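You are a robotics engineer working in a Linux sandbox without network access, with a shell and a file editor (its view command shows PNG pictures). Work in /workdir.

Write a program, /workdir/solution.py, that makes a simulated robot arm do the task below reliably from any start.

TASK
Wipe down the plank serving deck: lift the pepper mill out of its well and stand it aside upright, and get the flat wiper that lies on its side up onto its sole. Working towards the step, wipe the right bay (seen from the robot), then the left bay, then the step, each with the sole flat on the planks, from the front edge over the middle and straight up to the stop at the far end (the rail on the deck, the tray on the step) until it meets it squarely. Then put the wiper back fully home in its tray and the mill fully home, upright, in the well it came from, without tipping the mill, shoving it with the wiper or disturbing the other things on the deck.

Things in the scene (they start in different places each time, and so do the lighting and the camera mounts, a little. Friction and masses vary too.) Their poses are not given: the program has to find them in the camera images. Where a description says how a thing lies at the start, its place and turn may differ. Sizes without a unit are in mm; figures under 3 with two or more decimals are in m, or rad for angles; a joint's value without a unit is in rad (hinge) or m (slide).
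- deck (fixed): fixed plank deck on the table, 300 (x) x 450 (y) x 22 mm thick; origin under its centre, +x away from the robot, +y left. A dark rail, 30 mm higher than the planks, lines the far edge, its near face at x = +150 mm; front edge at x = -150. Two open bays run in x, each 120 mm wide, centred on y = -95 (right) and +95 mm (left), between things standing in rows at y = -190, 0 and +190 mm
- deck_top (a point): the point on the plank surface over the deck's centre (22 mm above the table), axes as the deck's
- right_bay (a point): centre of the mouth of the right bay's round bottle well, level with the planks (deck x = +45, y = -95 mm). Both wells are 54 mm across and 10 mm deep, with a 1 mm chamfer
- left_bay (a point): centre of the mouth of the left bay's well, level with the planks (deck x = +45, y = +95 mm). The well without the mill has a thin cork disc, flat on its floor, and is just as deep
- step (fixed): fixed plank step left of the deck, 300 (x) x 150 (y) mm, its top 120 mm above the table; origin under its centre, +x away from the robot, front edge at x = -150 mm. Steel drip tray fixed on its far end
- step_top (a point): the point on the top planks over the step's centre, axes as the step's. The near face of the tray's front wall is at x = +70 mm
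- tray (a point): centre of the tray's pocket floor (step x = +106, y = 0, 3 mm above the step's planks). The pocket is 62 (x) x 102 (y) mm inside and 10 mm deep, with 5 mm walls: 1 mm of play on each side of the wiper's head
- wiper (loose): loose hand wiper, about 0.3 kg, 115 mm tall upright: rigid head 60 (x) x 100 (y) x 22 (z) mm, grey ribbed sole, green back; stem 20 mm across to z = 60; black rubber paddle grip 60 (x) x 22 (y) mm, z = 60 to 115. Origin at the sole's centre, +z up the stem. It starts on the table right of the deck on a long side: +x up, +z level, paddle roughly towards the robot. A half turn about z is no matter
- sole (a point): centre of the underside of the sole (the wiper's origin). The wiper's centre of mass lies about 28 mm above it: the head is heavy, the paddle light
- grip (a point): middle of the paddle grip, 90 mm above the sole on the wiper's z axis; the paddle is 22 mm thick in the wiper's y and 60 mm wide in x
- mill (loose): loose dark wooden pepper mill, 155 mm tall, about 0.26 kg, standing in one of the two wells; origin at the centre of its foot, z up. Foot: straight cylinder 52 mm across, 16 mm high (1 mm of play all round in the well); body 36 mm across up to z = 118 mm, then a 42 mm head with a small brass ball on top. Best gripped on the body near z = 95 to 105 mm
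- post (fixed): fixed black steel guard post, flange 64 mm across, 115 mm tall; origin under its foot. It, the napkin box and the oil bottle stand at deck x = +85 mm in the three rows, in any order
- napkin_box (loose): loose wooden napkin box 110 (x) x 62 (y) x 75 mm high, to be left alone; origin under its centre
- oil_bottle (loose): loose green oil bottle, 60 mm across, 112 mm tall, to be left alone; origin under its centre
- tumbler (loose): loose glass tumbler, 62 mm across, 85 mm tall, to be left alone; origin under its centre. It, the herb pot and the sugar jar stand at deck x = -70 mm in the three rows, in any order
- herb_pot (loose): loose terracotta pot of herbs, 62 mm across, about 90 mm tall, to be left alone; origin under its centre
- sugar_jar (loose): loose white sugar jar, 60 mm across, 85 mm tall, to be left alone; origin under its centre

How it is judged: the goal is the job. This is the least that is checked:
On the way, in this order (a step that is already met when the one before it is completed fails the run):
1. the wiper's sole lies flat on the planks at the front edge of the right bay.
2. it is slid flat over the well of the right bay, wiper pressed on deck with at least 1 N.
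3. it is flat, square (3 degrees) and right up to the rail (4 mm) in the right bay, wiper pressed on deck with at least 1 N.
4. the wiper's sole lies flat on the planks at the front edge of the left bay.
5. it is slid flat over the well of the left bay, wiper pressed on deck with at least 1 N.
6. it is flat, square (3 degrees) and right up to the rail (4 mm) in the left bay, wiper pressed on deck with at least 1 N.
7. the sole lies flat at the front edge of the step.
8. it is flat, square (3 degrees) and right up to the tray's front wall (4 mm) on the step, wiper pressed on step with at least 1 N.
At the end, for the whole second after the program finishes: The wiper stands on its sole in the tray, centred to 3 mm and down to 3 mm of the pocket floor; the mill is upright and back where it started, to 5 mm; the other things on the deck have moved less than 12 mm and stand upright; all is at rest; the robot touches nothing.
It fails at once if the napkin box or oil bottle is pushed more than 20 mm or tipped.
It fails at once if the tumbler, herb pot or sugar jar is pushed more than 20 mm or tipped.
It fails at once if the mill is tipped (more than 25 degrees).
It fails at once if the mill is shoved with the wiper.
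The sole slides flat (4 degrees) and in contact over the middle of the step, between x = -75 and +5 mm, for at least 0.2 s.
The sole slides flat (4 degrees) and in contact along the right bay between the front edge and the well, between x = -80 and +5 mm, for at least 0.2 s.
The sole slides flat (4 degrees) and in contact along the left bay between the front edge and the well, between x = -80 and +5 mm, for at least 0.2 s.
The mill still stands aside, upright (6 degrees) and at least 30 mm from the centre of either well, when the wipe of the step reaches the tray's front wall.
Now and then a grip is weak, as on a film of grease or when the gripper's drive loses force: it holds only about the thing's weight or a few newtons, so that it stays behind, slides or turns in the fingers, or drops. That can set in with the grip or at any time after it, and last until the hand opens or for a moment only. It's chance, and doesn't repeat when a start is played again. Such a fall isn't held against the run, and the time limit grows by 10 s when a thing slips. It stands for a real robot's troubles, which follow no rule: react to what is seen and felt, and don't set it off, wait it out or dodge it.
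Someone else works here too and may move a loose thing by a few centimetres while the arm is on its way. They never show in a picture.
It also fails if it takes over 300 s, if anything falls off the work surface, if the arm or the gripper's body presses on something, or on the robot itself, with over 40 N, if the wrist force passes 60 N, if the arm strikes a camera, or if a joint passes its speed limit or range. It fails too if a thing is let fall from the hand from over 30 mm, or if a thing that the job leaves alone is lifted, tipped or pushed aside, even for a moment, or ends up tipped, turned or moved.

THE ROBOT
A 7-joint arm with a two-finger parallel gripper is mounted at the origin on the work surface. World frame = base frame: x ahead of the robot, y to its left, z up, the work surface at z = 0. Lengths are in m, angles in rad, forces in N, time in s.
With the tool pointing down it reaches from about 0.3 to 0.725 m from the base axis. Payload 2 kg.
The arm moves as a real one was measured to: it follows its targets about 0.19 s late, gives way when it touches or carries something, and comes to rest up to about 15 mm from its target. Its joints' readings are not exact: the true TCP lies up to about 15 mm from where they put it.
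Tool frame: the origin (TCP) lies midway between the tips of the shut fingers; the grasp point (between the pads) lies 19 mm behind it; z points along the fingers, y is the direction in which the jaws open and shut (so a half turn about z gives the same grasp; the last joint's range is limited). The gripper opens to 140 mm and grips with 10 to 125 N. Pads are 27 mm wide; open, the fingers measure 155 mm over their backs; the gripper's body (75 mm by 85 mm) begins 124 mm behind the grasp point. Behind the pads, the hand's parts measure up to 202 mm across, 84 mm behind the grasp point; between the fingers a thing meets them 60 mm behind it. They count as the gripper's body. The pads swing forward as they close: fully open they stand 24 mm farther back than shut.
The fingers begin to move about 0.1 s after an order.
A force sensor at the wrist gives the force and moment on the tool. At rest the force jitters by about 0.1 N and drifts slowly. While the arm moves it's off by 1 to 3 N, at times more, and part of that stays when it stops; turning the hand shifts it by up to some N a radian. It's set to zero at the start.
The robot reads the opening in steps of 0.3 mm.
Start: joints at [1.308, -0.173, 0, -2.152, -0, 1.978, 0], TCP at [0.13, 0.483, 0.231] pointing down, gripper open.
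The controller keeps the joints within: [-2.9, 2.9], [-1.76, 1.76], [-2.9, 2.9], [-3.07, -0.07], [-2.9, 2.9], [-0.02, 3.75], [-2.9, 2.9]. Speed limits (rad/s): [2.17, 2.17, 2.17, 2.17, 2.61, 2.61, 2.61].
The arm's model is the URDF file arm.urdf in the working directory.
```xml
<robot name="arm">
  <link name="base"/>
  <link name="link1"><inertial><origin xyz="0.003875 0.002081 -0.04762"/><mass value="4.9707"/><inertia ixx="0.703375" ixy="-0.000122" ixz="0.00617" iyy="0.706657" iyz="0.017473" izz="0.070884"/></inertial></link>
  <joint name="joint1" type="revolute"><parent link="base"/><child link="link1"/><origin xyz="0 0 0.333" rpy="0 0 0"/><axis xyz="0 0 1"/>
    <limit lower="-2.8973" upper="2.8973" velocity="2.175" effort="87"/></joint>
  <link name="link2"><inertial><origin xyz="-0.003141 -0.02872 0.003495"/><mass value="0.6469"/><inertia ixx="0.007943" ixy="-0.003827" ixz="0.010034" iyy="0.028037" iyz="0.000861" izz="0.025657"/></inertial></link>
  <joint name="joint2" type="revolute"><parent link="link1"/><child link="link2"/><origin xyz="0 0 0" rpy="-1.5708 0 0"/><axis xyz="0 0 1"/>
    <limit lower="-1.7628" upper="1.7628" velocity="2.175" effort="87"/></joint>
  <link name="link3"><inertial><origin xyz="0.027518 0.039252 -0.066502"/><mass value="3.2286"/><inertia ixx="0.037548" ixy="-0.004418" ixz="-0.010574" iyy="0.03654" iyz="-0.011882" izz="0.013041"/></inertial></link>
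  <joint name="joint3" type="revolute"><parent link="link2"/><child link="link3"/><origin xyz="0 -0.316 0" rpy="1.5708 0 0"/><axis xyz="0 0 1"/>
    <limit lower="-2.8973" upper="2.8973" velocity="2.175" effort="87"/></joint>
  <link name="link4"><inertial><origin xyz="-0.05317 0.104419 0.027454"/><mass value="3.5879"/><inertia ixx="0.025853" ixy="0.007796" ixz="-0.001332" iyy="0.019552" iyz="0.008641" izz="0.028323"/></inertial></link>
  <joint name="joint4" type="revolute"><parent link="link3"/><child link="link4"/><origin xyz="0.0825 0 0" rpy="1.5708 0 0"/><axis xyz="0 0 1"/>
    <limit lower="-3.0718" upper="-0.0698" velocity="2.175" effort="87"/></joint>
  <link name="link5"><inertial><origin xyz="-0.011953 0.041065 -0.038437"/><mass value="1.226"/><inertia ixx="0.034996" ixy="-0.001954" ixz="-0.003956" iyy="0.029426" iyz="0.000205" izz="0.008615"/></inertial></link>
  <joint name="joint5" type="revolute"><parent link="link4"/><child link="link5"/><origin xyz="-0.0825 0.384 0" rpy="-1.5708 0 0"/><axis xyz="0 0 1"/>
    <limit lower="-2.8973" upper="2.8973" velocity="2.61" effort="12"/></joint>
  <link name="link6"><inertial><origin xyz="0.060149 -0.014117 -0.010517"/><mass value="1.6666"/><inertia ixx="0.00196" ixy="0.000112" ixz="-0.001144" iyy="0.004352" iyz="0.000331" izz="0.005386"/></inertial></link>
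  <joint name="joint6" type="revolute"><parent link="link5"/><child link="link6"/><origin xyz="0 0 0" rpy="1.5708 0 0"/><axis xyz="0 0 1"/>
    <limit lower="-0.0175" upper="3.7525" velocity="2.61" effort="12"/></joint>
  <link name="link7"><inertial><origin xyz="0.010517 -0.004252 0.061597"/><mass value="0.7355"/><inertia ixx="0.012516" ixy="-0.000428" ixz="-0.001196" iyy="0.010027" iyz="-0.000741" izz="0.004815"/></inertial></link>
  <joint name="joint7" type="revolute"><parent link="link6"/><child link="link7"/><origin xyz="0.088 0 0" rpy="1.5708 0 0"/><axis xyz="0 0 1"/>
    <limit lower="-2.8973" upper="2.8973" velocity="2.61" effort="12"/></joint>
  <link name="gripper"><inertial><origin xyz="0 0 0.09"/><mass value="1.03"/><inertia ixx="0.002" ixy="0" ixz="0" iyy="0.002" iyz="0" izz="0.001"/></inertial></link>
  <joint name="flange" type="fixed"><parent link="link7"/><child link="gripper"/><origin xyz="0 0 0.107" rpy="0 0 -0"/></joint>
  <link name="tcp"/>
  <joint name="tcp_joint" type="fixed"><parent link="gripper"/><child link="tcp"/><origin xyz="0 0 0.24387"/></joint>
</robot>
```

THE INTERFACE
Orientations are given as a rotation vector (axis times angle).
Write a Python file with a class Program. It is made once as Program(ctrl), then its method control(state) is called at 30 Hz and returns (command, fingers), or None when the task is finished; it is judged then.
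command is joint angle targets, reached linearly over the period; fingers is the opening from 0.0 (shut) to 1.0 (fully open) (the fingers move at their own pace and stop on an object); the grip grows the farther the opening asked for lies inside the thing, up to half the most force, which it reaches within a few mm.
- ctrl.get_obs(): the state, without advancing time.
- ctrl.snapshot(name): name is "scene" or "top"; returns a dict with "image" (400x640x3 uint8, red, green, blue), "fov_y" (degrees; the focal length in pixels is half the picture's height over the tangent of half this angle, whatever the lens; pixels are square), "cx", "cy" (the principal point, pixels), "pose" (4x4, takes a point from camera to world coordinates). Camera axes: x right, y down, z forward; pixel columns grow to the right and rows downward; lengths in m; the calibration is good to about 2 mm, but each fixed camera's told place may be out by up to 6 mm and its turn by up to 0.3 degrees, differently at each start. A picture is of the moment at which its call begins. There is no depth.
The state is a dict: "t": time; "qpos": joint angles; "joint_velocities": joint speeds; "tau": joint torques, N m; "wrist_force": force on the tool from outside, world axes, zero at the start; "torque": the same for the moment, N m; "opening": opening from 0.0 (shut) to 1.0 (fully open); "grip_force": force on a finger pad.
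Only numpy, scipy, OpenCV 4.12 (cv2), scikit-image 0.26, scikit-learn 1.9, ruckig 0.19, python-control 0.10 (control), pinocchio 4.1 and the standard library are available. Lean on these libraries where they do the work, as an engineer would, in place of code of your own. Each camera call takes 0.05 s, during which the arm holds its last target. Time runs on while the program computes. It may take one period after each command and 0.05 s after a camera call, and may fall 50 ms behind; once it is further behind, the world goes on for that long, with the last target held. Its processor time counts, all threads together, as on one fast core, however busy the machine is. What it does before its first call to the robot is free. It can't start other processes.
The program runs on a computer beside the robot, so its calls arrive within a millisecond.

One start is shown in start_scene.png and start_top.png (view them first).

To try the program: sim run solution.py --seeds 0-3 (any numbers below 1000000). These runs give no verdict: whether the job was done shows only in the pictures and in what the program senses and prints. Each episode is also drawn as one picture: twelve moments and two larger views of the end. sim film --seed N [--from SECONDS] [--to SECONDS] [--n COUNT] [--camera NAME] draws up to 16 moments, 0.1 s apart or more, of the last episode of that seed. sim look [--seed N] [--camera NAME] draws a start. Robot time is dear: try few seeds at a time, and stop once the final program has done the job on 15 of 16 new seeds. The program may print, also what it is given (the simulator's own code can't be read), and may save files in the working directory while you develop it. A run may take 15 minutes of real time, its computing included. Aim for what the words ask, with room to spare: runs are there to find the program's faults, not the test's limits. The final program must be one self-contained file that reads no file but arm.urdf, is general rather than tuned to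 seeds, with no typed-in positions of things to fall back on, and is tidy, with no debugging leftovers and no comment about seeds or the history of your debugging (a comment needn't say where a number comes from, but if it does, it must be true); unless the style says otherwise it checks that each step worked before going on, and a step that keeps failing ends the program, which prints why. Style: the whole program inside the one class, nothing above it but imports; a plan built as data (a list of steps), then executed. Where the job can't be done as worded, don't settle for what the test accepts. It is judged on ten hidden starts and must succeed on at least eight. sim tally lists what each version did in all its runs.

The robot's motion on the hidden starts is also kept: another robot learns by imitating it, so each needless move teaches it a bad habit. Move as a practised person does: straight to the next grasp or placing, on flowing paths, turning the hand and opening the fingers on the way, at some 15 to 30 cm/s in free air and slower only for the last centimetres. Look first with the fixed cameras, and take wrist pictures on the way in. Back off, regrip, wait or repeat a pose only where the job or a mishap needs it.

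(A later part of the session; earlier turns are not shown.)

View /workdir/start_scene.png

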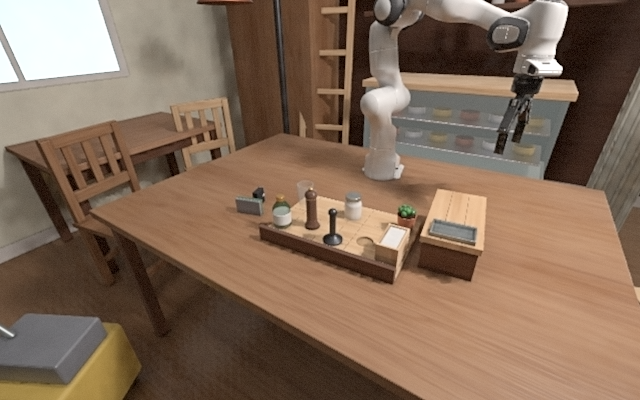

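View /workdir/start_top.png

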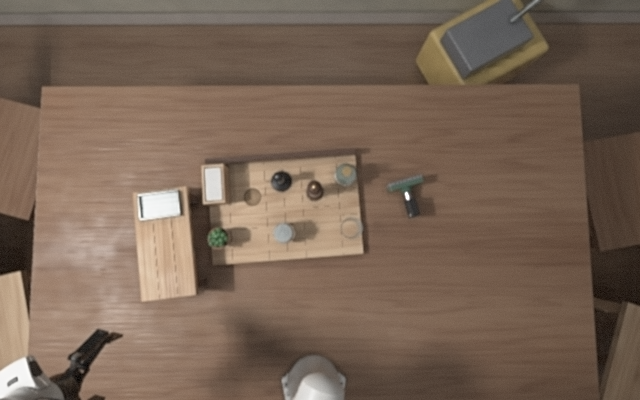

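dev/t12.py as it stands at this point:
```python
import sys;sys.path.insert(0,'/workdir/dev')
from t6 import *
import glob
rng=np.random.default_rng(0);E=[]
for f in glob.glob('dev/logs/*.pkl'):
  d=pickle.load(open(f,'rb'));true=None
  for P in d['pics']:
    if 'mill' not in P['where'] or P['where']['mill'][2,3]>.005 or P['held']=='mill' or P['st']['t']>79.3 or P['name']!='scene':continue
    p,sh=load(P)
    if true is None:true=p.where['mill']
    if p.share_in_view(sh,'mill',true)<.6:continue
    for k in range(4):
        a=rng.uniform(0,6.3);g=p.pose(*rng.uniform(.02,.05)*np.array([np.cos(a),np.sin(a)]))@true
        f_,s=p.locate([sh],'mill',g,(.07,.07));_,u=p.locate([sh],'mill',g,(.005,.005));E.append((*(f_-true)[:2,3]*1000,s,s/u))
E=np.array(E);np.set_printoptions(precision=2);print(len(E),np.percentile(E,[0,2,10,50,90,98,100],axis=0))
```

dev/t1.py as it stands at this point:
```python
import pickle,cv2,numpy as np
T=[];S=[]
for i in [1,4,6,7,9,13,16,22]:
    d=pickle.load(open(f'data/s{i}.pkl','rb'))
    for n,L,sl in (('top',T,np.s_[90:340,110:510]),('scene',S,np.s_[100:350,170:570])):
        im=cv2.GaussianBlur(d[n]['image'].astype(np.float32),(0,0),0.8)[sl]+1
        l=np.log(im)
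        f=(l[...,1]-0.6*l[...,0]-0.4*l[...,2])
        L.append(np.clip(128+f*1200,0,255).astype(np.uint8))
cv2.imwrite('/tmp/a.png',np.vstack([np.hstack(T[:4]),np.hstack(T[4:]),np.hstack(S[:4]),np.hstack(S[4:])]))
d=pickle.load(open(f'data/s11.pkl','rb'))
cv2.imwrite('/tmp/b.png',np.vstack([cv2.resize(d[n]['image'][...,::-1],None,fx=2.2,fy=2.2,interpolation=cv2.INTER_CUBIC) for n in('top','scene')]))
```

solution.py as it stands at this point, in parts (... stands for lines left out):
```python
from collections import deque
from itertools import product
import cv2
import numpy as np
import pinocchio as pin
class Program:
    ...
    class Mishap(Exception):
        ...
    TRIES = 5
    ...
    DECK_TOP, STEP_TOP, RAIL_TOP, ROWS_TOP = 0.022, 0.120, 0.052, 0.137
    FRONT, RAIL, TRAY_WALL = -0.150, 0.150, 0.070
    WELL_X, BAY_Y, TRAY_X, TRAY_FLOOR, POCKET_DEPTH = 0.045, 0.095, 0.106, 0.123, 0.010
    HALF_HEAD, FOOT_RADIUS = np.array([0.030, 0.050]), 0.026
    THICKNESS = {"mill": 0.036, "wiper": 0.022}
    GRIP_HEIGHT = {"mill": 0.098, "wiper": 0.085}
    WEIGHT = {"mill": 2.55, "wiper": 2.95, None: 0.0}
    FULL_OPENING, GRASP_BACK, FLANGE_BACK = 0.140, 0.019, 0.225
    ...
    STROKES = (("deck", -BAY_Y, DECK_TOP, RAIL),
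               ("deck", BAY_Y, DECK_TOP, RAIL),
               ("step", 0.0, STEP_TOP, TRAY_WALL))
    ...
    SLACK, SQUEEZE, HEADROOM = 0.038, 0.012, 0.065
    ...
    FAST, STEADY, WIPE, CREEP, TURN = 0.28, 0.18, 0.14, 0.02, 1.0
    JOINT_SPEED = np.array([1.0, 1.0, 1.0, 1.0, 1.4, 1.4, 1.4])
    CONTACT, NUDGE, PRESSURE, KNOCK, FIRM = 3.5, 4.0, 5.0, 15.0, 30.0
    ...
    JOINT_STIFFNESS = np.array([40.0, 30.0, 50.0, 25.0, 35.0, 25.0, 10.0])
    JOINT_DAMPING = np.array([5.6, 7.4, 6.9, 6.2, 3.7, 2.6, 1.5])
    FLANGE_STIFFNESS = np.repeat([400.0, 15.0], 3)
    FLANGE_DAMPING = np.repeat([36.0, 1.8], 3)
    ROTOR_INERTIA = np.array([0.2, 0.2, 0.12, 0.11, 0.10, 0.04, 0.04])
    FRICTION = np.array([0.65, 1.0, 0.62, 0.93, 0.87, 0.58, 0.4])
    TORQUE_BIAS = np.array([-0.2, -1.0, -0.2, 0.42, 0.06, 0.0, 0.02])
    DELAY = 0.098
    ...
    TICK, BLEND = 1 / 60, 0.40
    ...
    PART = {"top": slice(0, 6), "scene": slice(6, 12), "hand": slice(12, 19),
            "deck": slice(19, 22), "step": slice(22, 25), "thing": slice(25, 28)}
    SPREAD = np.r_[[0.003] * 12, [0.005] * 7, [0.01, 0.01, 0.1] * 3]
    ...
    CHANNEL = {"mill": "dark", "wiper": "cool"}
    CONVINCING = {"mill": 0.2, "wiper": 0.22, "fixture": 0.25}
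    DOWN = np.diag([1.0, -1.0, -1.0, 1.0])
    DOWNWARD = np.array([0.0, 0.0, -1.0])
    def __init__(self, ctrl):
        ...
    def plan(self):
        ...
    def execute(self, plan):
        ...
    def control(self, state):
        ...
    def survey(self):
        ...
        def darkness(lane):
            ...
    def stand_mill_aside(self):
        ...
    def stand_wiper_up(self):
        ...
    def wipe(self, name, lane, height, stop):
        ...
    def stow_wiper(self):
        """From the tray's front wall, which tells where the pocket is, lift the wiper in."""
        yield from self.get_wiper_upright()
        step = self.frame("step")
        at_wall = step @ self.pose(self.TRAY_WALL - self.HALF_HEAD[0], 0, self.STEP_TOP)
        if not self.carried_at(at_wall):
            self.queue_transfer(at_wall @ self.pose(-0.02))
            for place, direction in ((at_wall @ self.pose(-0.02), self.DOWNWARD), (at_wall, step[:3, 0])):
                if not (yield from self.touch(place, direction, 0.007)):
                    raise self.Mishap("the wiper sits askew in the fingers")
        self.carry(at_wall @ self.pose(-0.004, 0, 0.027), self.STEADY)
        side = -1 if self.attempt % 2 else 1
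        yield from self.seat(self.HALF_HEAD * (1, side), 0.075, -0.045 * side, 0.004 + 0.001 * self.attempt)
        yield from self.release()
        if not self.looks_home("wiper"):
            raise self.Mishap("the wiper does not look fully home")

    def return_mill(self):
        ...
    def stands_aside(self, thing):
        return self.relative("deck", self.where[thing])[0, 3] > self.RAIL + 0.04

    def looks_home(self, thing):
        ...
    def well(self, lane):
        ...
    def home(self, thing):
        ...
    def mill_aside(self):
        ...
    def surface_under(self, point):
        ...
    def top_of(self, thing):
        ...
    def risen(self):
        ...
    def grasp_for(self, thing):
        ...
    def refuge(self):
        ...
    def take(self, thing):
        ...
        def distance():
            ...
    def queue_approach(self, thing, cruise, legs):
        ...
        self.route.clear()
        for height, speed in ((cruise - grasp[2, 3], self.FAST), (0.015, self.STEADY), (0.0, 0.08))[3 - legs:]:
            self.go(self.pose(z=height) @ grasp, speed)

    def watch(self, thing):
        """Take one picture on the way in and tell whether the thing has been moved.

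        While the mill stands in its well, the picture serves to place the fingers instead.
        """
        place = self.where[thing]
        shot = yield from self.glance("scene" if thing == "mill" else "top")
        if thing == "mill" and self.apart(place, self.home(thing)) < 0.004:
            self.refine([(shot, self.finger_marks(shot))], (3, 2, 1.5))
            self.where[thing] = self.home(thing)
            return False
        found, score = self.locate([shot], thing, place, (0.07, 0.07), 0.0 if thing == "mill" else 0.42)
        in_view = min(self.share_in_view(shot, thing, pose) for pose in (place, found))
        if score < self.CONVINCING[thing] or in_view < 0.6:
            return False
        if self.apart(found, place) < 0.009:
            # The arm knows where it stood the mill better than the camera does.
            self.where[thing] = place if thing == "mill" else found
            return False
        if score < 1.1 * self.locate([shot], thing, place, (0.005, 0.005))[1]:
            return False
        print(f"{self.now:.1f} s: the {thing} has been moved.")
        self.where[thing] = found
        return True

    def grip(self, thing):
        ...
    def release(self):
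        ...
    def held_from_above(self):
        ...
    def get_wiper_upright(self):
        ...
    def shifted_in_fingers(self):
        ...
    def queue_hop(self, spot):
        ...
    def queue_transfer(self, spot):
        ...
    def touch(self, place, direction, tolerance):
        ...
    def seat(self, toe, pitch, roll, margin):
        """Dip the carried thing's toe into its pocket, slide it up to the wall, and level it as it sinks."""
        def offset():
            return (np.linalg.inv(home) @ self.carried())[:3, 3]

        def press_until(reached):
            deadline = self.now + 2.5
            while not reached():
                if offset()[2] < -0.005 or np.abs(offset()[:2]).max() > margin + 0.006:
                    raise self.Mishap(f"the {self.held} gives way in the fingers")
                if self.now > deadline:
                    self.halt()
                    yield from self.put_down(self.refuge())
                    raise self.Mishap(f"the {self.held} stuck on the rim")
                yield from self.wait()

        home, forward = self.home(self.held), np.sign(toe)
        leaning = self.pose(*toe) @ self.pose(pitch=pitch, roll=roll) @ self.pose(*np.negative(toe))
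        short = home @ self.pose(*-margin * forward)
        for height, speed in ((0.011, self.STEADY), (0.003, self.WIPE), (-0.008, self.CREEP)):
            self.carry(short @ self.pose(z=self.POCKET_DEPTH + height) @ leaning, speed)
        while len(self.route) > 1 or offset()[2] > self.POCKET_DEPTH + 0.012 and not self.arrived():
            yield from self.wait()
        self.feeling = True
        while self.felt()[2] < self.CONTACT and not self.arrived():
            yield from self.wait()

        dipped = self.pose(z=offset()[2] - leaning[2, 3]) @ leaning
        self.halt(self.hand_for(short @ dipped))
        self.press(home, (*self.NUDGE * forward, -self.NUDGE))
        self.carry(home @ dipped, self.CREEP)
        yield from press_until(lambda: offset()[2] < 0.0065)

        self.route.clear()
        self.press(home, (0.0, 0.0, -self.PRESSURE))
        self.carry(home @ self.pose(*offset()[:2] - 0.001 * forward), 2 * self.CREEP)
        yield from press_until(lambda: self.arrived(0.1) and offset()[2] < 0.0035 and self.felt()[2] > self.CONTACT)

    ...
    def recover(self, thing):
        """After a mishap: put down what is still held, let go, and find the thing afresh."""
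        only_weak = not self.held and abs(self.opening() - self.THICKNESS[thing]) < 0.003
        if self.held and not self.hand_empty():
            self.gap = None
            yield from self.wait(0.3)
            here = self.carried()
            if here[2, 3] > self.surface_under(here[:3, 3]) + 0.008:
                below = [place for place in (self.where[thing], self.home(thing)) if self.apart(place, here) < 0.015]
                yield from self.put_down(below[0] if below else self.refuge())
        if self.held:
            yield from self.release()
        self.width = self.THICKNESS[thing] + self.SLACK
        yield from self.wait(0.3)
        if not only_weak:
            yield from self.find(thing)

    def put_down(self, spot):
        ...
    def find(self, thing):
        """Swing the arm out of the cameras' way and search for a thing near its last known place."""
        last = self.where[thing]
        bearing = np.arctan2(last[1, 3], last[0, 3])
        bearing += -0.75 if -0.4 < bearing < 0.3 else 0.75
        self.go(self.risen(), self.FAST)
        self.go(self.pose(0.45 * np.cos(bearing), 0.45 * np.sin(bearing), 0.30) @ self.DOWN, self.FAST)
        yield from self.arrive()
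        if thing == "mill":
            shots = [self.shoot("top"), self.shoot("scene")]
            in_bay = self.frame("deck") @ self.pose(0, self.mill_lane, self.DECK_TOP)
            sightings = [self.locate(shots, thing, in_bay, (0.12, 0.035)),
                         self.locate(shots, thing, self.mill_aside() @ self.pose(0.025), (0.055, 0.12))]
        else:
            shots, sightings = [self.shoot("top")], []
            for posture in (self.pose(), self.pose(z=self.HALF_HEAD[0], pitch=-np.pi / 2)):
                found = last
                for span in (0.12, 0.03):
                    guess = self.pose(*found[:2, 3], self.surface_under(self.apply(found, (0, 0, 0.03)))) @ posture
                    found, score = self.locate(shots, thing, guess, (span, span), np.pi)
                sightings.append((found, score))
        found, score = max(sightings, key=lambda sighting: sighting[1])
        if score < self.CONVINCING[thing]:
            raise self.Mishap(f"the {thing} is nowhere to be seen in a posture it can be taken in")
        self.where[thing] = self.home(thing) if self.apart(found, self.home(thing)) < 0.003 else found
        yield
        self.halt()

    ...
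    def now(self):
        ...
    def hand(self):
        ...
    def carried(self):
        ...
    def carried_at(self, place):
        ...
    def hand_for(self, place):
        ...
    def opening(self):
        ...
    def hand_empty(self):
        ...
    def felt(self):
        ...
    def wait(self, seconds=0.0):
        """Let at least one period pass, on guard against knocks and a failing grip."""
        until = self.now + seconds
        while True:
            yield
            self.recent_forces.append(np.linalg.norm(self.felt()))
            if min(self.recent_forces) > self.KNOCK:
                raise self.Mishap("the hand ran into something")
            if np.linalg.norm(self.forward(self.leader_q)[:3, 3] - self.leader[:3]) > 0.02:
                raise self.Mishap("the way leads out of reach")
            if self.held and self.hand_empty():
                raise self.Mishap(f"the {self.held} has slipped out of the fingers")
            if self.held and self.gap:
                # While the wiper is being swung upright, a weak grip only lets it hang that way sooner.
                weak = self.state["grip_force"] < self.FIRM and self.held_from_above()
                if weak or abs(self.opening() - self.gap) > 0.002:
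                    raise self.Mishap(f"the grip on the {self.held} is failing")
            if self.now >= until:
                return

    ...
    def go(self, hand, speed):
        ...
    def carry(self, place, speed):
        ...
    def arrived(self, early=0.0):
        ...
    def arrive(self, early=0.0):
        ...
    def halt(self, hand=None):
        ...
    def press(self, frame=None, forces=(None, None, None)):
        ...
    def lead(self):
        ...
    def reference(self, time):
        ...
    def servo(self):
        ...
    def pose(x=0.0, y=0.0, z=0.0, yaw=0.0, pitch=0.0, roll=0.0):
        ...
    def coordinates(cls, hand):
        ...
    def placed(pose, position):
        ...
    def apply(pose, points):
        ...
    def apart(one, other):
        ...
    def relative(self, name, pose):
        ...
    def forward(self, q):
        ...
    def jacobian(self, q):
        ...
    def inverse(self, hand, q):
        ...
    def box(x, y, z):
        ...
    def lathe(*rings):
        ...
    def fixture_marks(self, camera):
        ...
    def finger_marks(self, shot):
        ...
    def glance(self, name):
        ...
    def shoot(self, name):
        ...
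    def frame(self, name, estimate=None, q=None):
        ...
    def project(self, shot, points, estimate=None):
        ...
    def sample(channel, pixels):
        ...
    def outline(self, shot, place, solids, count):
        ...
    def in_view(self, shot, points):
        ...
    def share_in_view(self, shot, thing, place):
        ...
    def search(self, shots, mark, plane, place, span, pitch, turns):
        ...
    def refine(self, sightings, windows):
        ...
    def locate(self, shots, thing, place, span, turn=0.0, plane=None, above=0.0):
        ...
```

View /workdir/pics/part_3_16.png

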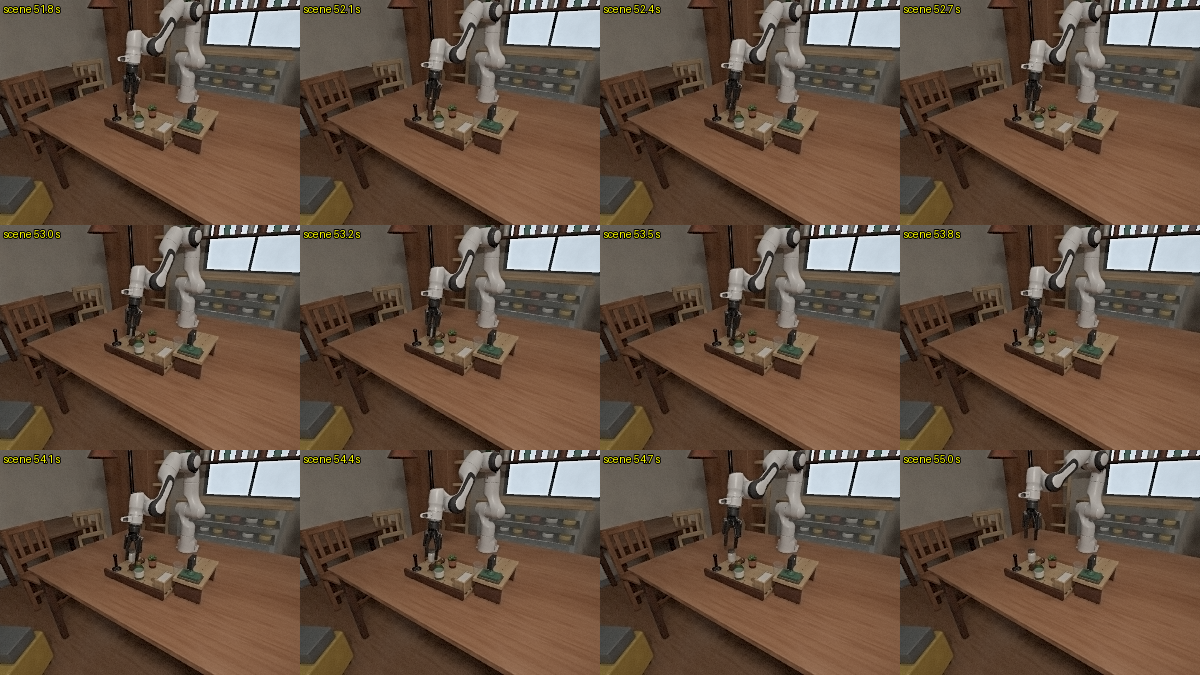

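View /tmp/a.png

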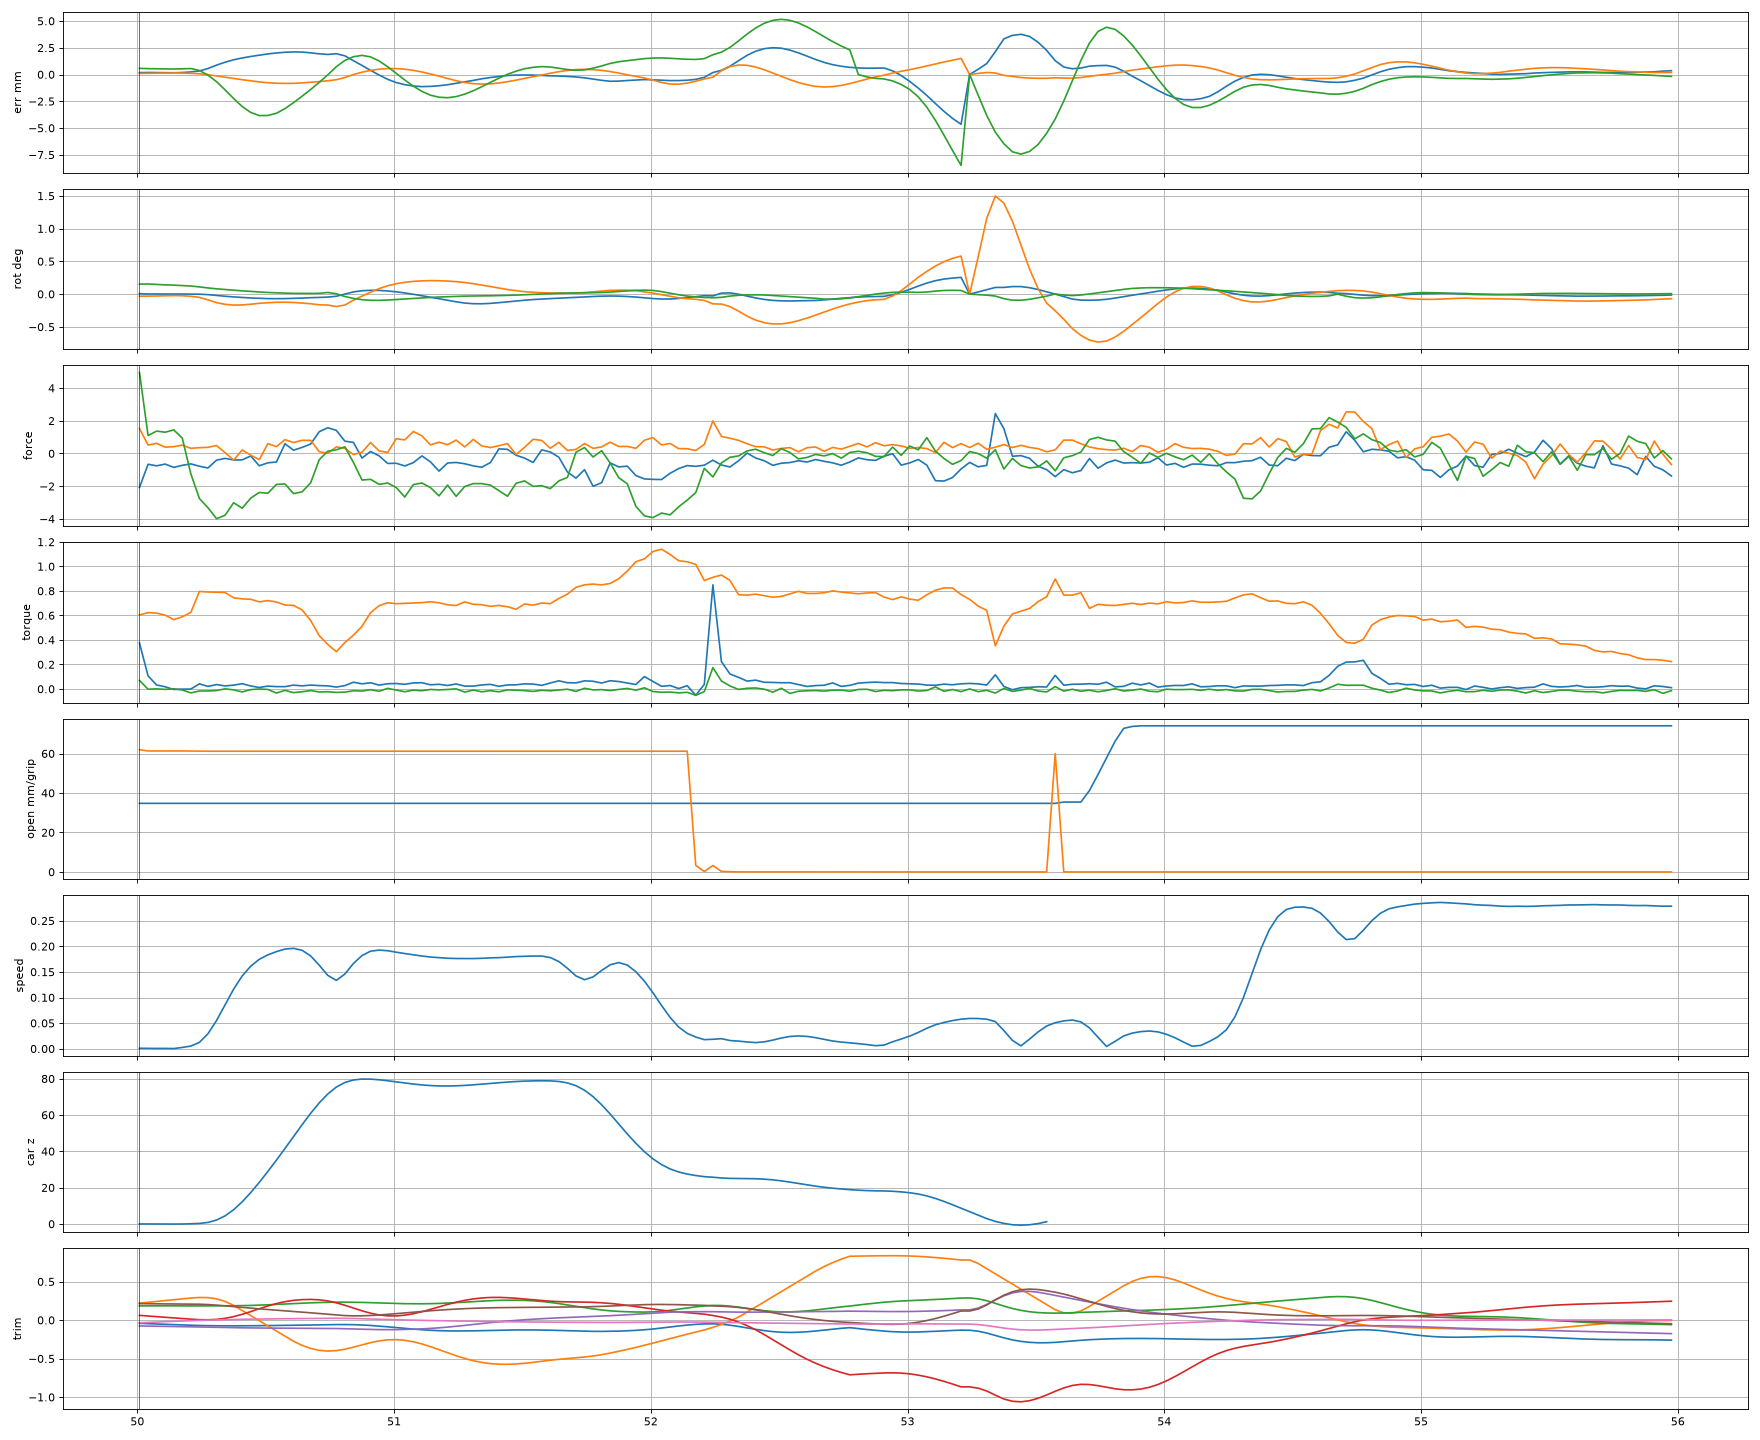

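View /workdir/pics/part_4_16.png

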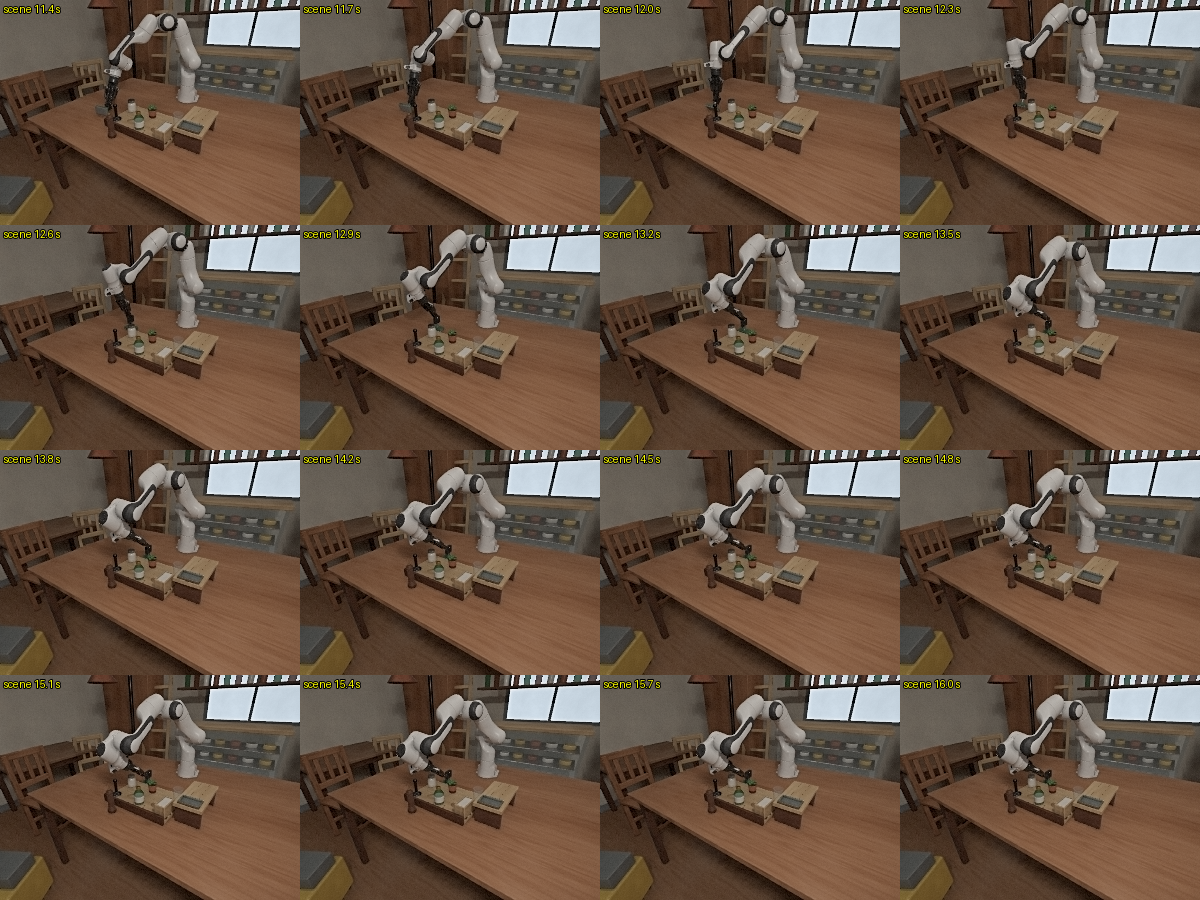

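```bash
cd /workdir && cat > dev/t15.py <<'E'
import sys,pickle,numpy as np
sys.path.insert(0,'/workdir');from solution import Program
class C:
    def get_obs(s):return s.p['st']
    def snapshot(s,n):return s.p['shot']
for name in sys.argv[1:]:
    d=pickle.load(open(f'dev/logs/{name}.pkl','rb'));P=d['pics'];c=C();g=Program(c)
    for a,b in zip(P,P[1:]):
        if a['name']=='top' and b['name']=='scene' and b['st']['t']-a['st']['t']<0.1:
            ref=a if a['st']['t']>1 else P[3]
            g.estimate,g.covariance,g.anchor=ref['est'],ref['cov'],dict(ref['anchor'])
            lane=np.sign(g.relative('deck',P[3]['where']['mill'])[1,3])*0.095;g.mill_lane=lane
            sh=[]
            for p in(a,b):c.p=p;sh.append(g.shoot(p['name']))
            for place,span in((g.frame('deck')@g.pose(0,lane,g.DECK_TOP),(0.12,0.035)),(g.mill_aside()@g.pose(0.025),(0.055,0.12))):
                f,s=g.locate(sh,'mill',place,span)
                print(name,round(a['st']['t'],1),(g.relative('deck',f)[:3,3]*1e3).round(),round(s,2),[round(g.locate([x],'mill',f,(0.005,0.005))[1],2) for x in sh])
E
OMP_NUM_THREADS=1 python dev/t15.py r508_-59 r509_93 r446_-82 r444_-12 r517_87 r455_82 r464_126 r476_-37 r482_81 r549_-43 r532_25
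```

View /workdir/pics/film_45_15.png

```text
r508_-59 0.0 [ 45. -92.  22.] 0.56 [np.float32(0.56), np.float32(0.58)]
r508_-59 0.0 [201. -50.   0.] 0.11 [np.float32(0.02), np.float32(0.22)]
r508_-59 56.3 [ -78. -107.   22.] 0.31 [np.float32(0.45), np.float32(0.16)]
r508_-59 56.3 [200. -51.   0.] 0.12 [np.float32(0.02), np.float32(0.24)]
r508_-59 62.3 [ -78. -108.   22.] 0.31 [np.float32(0.45), np.float32(0.17)]
r508_-59 62.3 [194. -61.   0.] 0.12 [np.float32(0.02), np.float32(0.24)]
r508_-59 68.7 [ -77. -106.   22.] 0.31 [np.float32(0.45), np.float32(0.17)]
r508_-59 68.7 [200. -51.   0.] 0.12 [np.float32(0.02), np.float32(0.24)]
r508_-59 74.8 [ -77. -106.   22.] 0.31 [np.float32(0.44), np.float32(0.17)]
r508_-59 74.8 [200. -51.   0.] 0.12 [np.float32(0.02), np.float32(0.24)]
r509_93 0.0 [ 44. -94.  22.] 0.68 [np.float32(0.68), np.float32(0.74)]
r509_93 0.0 [ 185. -167.    0.] 0.15 [np.float32(0.16), np.float32(0.2)]
r509_93 57.3 [ 44. -95.  22.] 0.68 [np.float32(0.65), np.float32(0.74)]
r509_93 57.3 [ 186. -167.    0.] 0.15 [np.float32(0.16), np.float32(0.19)]
r446_-82 0.0 [44. 94. 22.] 0.59 [np.float32(0.63), np.float32(0.57)]
r446_-82 0.0 [188. 218.   0.] 0.08 [np.float32(0.07), np.float32(0.16)]
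r446_-82 7.2 [44. 95. 22.] 0.6 [np.float32(0.63), np.float32(0.56)]
r446_-82 7.2 [186. 218.   0.] 0.08 [np.float32(0.09), np.float32(0.16)]
r444_-12 0.0 [45. 95. 22.] 0.69 [np.float32(0.78), np.float32(0.65)]
r444_-12 0.0 [180. 214.   0.] 0.13 [np.float32(0.24), np.float32(0.19)]
r517_87 0.0 [44. 96. 22.] 0.51 [np.float32(0.49), np.float32(0.56)]
r517_87 0.0 [187. 212.   0.] 0.18 [np.float32(0.25), np.float32(0.19)]
r455_82 0.0 [45. 95. 22.] 0.74 [np.float32(0.75), np.float32(0.76)]
r455_82 0.0 [208. 218.   0.] 0.13 [np.float32(0.03), np.float32(0.29)]
r464_126 0.0 [45. 94. 22.] 0.51 [np.float32(0.57), np.float32(0.5)]
r464_126 0.0 [259. 213.   0.] 0.08 [np.float32(0.05), np.float32(0.11)]
r476_-37 0.0 [44. 94. 22.] 0.54 [np.float32(0.66), np.float32(0.44)]
r476_-37 0.0 [188.  41.   0.] 0.08 [np.float32(0.09), np.float32(0.13)]
r482_81 0.0 [ 44. -95.  22.] 0.67 [np.float32(0.67), np.float32(0.72)]
r482_81 0.0 [ 187. -172.    0.] 0.12 [np.float32(0.15), np.float32(0.13)]
r549_-43 0.0 [ 45. -92.  22.] 0.49 [np.float32(0.56), np.float32(0.46)]
r549_-43 0.0 [ 197. -115.    0.] 0.13 [np.float32(0.01), np.float32(0.25)]
r532_25 0.0 [ 44. -93.  22.] 0.62 [np.float32(0.69), np.float32(0.6)]
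r532_25 0.0 [ 191. -200.    0.] 0.15 [np.float32(0.21), np.float32(0.1)]
r532_25 43.5 [ 44. -93.  22.] 0.63 [np.float32(0.68), np.float32(0.65)]
r532_25 43.5 [ 201. -114.    0.] 0.16 [np.float32(0.02), np.float32(0.3)]
r532_25 52.8 [ 44. -94.  22.] 0.63 [np.float32(0.67), np.float32(0.65)]
r532_25 52.8 [ 202. -113.    0.] 0.16 [np.float32(0.02), np.float32(0.3)]
r532_25 62.1 [ 44. -94.  22.] 0.63 [np.float32(0.66), np.float32(0.66)]
r532_25 62.1 [ 202. -112.    0.] 0.16 [np.float32(0.02), np.float32(0.3)]
```

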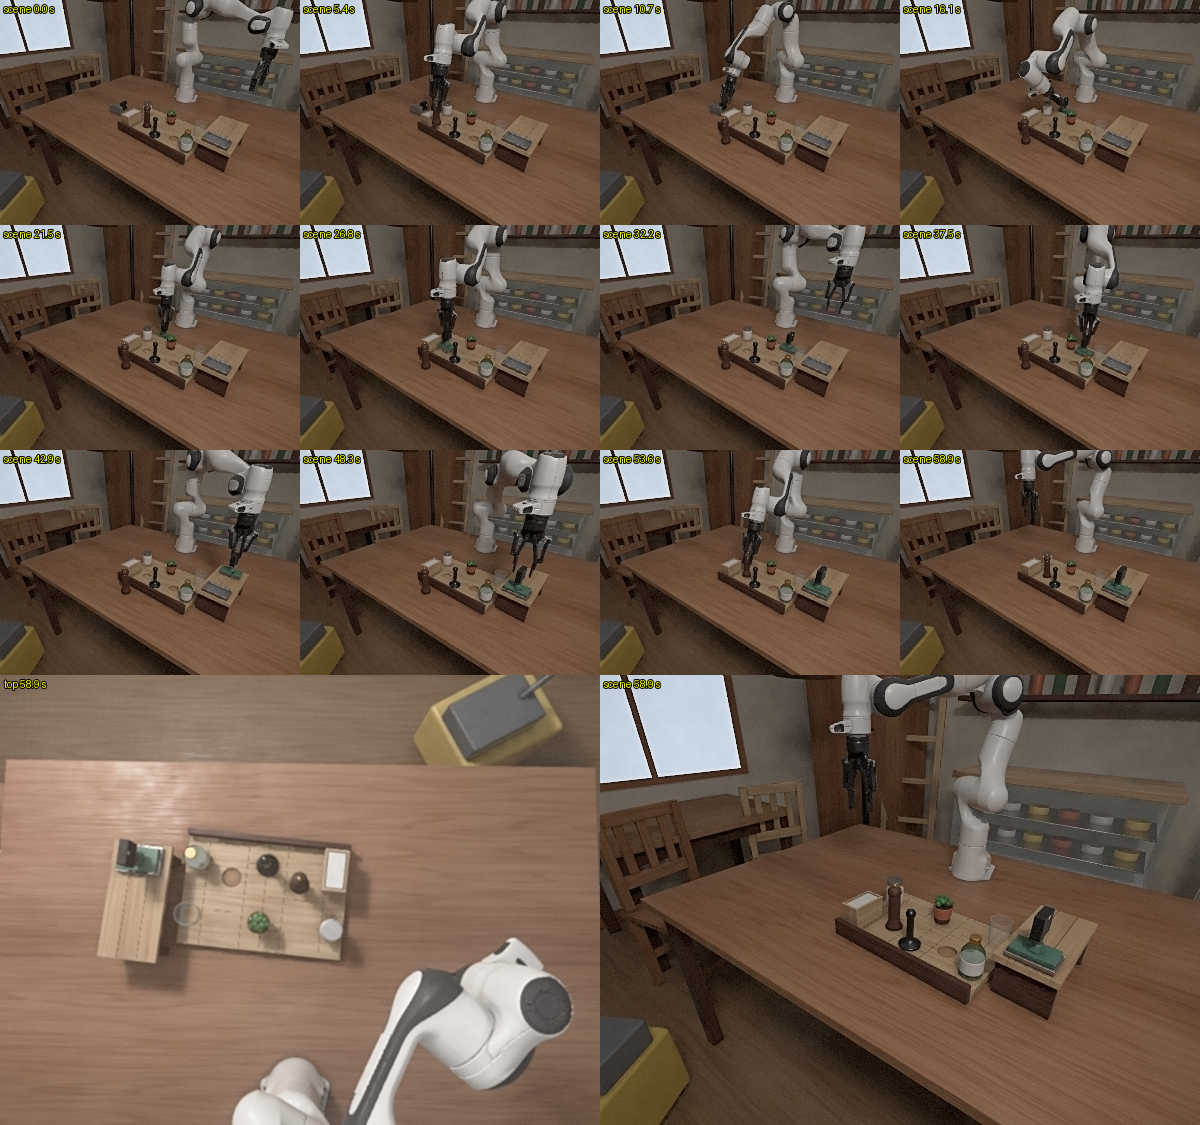

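```bash
cd /workdir && cat > dev/edit2.py <<'E'
s=open('solution.py').read()
def rep(a,b):
    global s
    assert s.count(a)==1,(s.count(a),a)
    s=s.replace(a,b)
rep('''                if offset()[2] < -0.005 or np.abs(offset()[:2]).max() > margin + 0.006:
                    raise self.Mishap(f"the {self.held} gives way in the fingers")
                if self.now > deadline:
                    self.halt()
                    yield from self.put_down(self.refuge())
                    raise self.Mishap(f"the {self.held} stuck on the rim")
''','''                # The wiper may be let go of on the rim; the mill could topple there.
                strayed = np.abs(offset()[:2]).max() > margin + 0.006
                if offset()[2] < -0.005 or (strayed and self.held == "wiper"):
                    raise self.Mishap(f"the {self.held} gives way in the fingers")
                if strayed or self.now > deadline:
                    self.halt()
                    yield from self.put_down(self.refuge())
                    raise self.Mishap(f"the {self.held} would not go in")
''')
rep('''        while len(self.route) > 1 or offset()[2] > self.POCKET_DEPTH + 0.012 and not self.arrived():
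            yield from self.wait()
        self.feeling = True
''','''        while len(self.route) > 1 or (offset()[2] > self.POCKET_DEPTH + 0.012 and not self.arrived()):
            yield from self.wait()
        # From here on even a failing grip can guide it in.
        self.feeling, self.gap = True, None
''')
rep('''            if here[2, 3] > self.surface_under(here[:3, 3]) + 0.008:
                below = [place for place in (self.where[thing], self.home(thing)) if self.apart(place, here) < 0.015]
                yield from self.put_down(below[0] if below else self.refuge())
''','''            below = [place for place in (self.where[thing], self.home(thing)) if self.apart(place, here) < 0.015]
            if here[2, 3] > (below[0][2, 3] if below else self.surface_under(here[:3, 3])) + 0.007:
                yield from self.put_down(below[0] if below else self.refuge())
''')
rep('''                # While the wiper is being swung upright, a weak grip only lets it hang that way sooner.
                weak = self.state["grip_force"] < self.FIRM and self.held_from_above()
''','''                # A weak grip leaves the mill hanging by its head, and a lying wiper hanging upright.
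                weak = self.state["grip_force"] < self.FIRM and self.held == "wiper" and self.held_from_above()
''')
rep('''        if thing == "mill" and self.apart(place, self.home(thing)) < 0.004:
            self.refine([(shot, self.finger_marks(shot))], (3, 2, 1.5))
            self.where[thing] = self.home(thing)
''','''        if thing == "mill" and not self.stands_aside(thing):
            on_deck = self.relative("deck", place)
            self.refine([(shot, self.finger_marks(shot))], (3, 2, 1.5))
            self.where[thing] = self.frame("deck") @ on_deck
''')
rep('While the mill stands in its well, the picture','While the mill is on the deck, the picture')
rep('[0, 3] > self.RAIL + 0.04\n','[0, 3] > self.RAIL\n')
rep('''in_bay = self.frame("deck") @ self.pose(0, self.mill_lane, self.DECK_TOP)
            sightings = [self.locate(shots, thing, in_bay, (0.12, 0.035)),''','''in_bay = self.frame("deck") @ self.pose(self.WELL_X + 0.02, self.mill_lane, self.DECK_TOP)
            sightings = [self.locate(shots, thing, in_bay, (0.06, 0.035)),''')
rep('''        found, score = max(sightings, key=lambda sighting: sighting[1])
        if score < self.CONVINCING[thing]:
''','''        found, _ = max(sightings, key=lambda sighting: sighting[1])
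        if any(self.locate([shot], thing, found, (0.005, 0.005))[1] < self.CONVINCING[thing] for shot in shots):
''')
rep('-0.045 * side, 0.004 + 0.001 * self.attempt)','-0.045 * side, 0.005 + 0.001 * self.attempt)')
open('solution.py','w').write(s)
E
python dev/edit2.py
cat > dev/t16.py <<'E'
import sys,pickle,numpy as np,glob,cv2
sys.path.insert(0,'/workdir');from solution import Program
class C:
    def get_obs(s):return s.p['st']
    def snapshot(s,n):return s.p['shot']
for f in sorted(glob.glob('dev/logs/*.pkl')):
    d=pickle.load(open(f,'rb'));P=d['pics'];c=C();g=Program(c);out={'top':[],'scene':[]}
    try:
      for p in P:
        if p['st']['t']<6 or p.get('held')=='mill' or 'mill' not in p.get('where',{}):continue
        g.estimate,g.covariance,g.anchor=p['est'],p['cov'],dict(p['anchor'])
        w=p['where']['mill']
        if g.relative('deck',w)[0,3]<0.19:continue
        c.p=p;sh=g.shoot(p['name'])
        if g.share_in_view(sh,'mill',w)>0.9 and len(out[p['name']])<4: out[p['name']].append(round(float(g.locate([sh],'mill',w,(0.005,0.005))[1]),2))
    except Exception as e: print('err',e)
    print(f,out)
E
OMP_NUM_THREADS=1 python dev/t16.py
python - <<'E'
import pickle,cv2,numpy as np
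ims=[]
for n in('r509_93','r446_-82','r517_87','r444_-12'):
    d=pickle.load(open(f'/workdir/dev/logs/{n}.pkl','rb'));im=d['pics'][-1]['shot']['image'][170:330,220:540,::-1].astype(float);im=np.clip(im*110/im.mean(),0,255).astype('uint8')
    ims.append(cv2.resize(im,None,fx=3,fy=3,interpolation=cv2.INTER_CUBIC))
cv2.imwrite('/tmp/b.png',np.vstack([np.hstack(ims[:2]),np.hstack(ims[2:])]))
E
```

View /tmp/b.png

```text
dev/logs/r439_-82.pkl {'top': [0.2, 0.22, 0.23, 0.23], 'scene': [0.35, 0.34, 0.33, 0.33]}
dev/logs/r444_-12.pkl {'top': [0.41, 0.4, 0.4, 0.4], 'scene': [0.43, 0.44, 0.44, 0.44]}
dev/logs/r446_-82.pkl {'top': [0.38, 0.37, 0.39, 0.41], 'scene': [0.33, 0.32, 0.32, 0.32]}
dev/logs/r449_24.pkl {'top': [0.36, 0.36, 0.37], 'scene': [0.37, 0.37, 0.37, 0.38]}
dev/logs/r455_82.pkl {'top': [0.57, 0.55, 0.55, 0.55], 'scene': [0.55, 0.57, 0.56, 0.56]}
dev/logs/r464_126.pkl {'top': [0.46, 0.44, 0.44, 0.44], 'scene': [0.35, 0.35, 0.35, 0.35]}
dev/logs/r476_-37.pkl {'top': [0.37, 0.39, 0.39, 0.39], 'scene': [0.37, 0.36, 0.36, 0.38]}
dev/logs/r482_81.pkl {'top': [0.33, 0.32, 0.34, 0.34], 'scene': [0.38, 0.4, 0.39, 0.39]}
dev/logs/r483_103.pkl {'top': [0.49, 0.47, 0.47, 0.47], 'scene': [0.35, 0.35, 0.35, 0.34]}
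dev/logs/r501_-30.pkl {'top': [0.35, 0.36, 0.36, 0.36], 'scene': [0.42, 0.43, 0.42, 0.42]}
dev/logs/r501_-31.pkl {'top': [0.35, 0.35, 0.36, 0.37], 'scene': [0.43, 0.44, 0.43, 0.28]}
dev/logs/r508_-59.pkl {'top': [0.47, 0.49, 0.48, 0.49], 'scene': [0.4, 0.41, 0.41, 0.42]}
dev/logs/r509_-50.pkl {'top': [0.35, 0.37, 0.38, 0.38], 'scene': [0.34, 0.34, 0.35, 0.36]}
dev/logs/r509_-51.pkl {'top': [0.38, 0.38, 0.38, 0.38], 'scene': [0.29, 0.36, 0.36, 0.36]}
dev/logs/r509_93.pkl {'top': [0.46, 0.46, 0.47, 0.48], 'scene': [0.49, 0.51, 0.5, 0.5]}
dev/logs/r511_81.pkl {'top': [0.5, 0.49, 0.5], 'scene': [0.43, 0.44, 0.43, 0.43]}
dev/logs/r517_87.pkl {'top': [0.39, 0.39, 0.39, 0.4], 'scene': [0.39, 0.4, 0.4, 0.39]}
dev/logs/r532_25.pkl {'top': [0.34, 0.34, 0.36], 'scene': [0.42, 0.4, 0.4, 0.4]}
dev/logs/r533_25.pkl {'top': [0.35, 0.33, 0.36, 0.34], 'scene': [0.42, 0.39, 0.39, 0.3]}
dev/logs/r549_-43.pkl {'top': [0.34, 0.37, 0.37], 'scene': [0.32, 0.34, 0.33, 0.33]}
```

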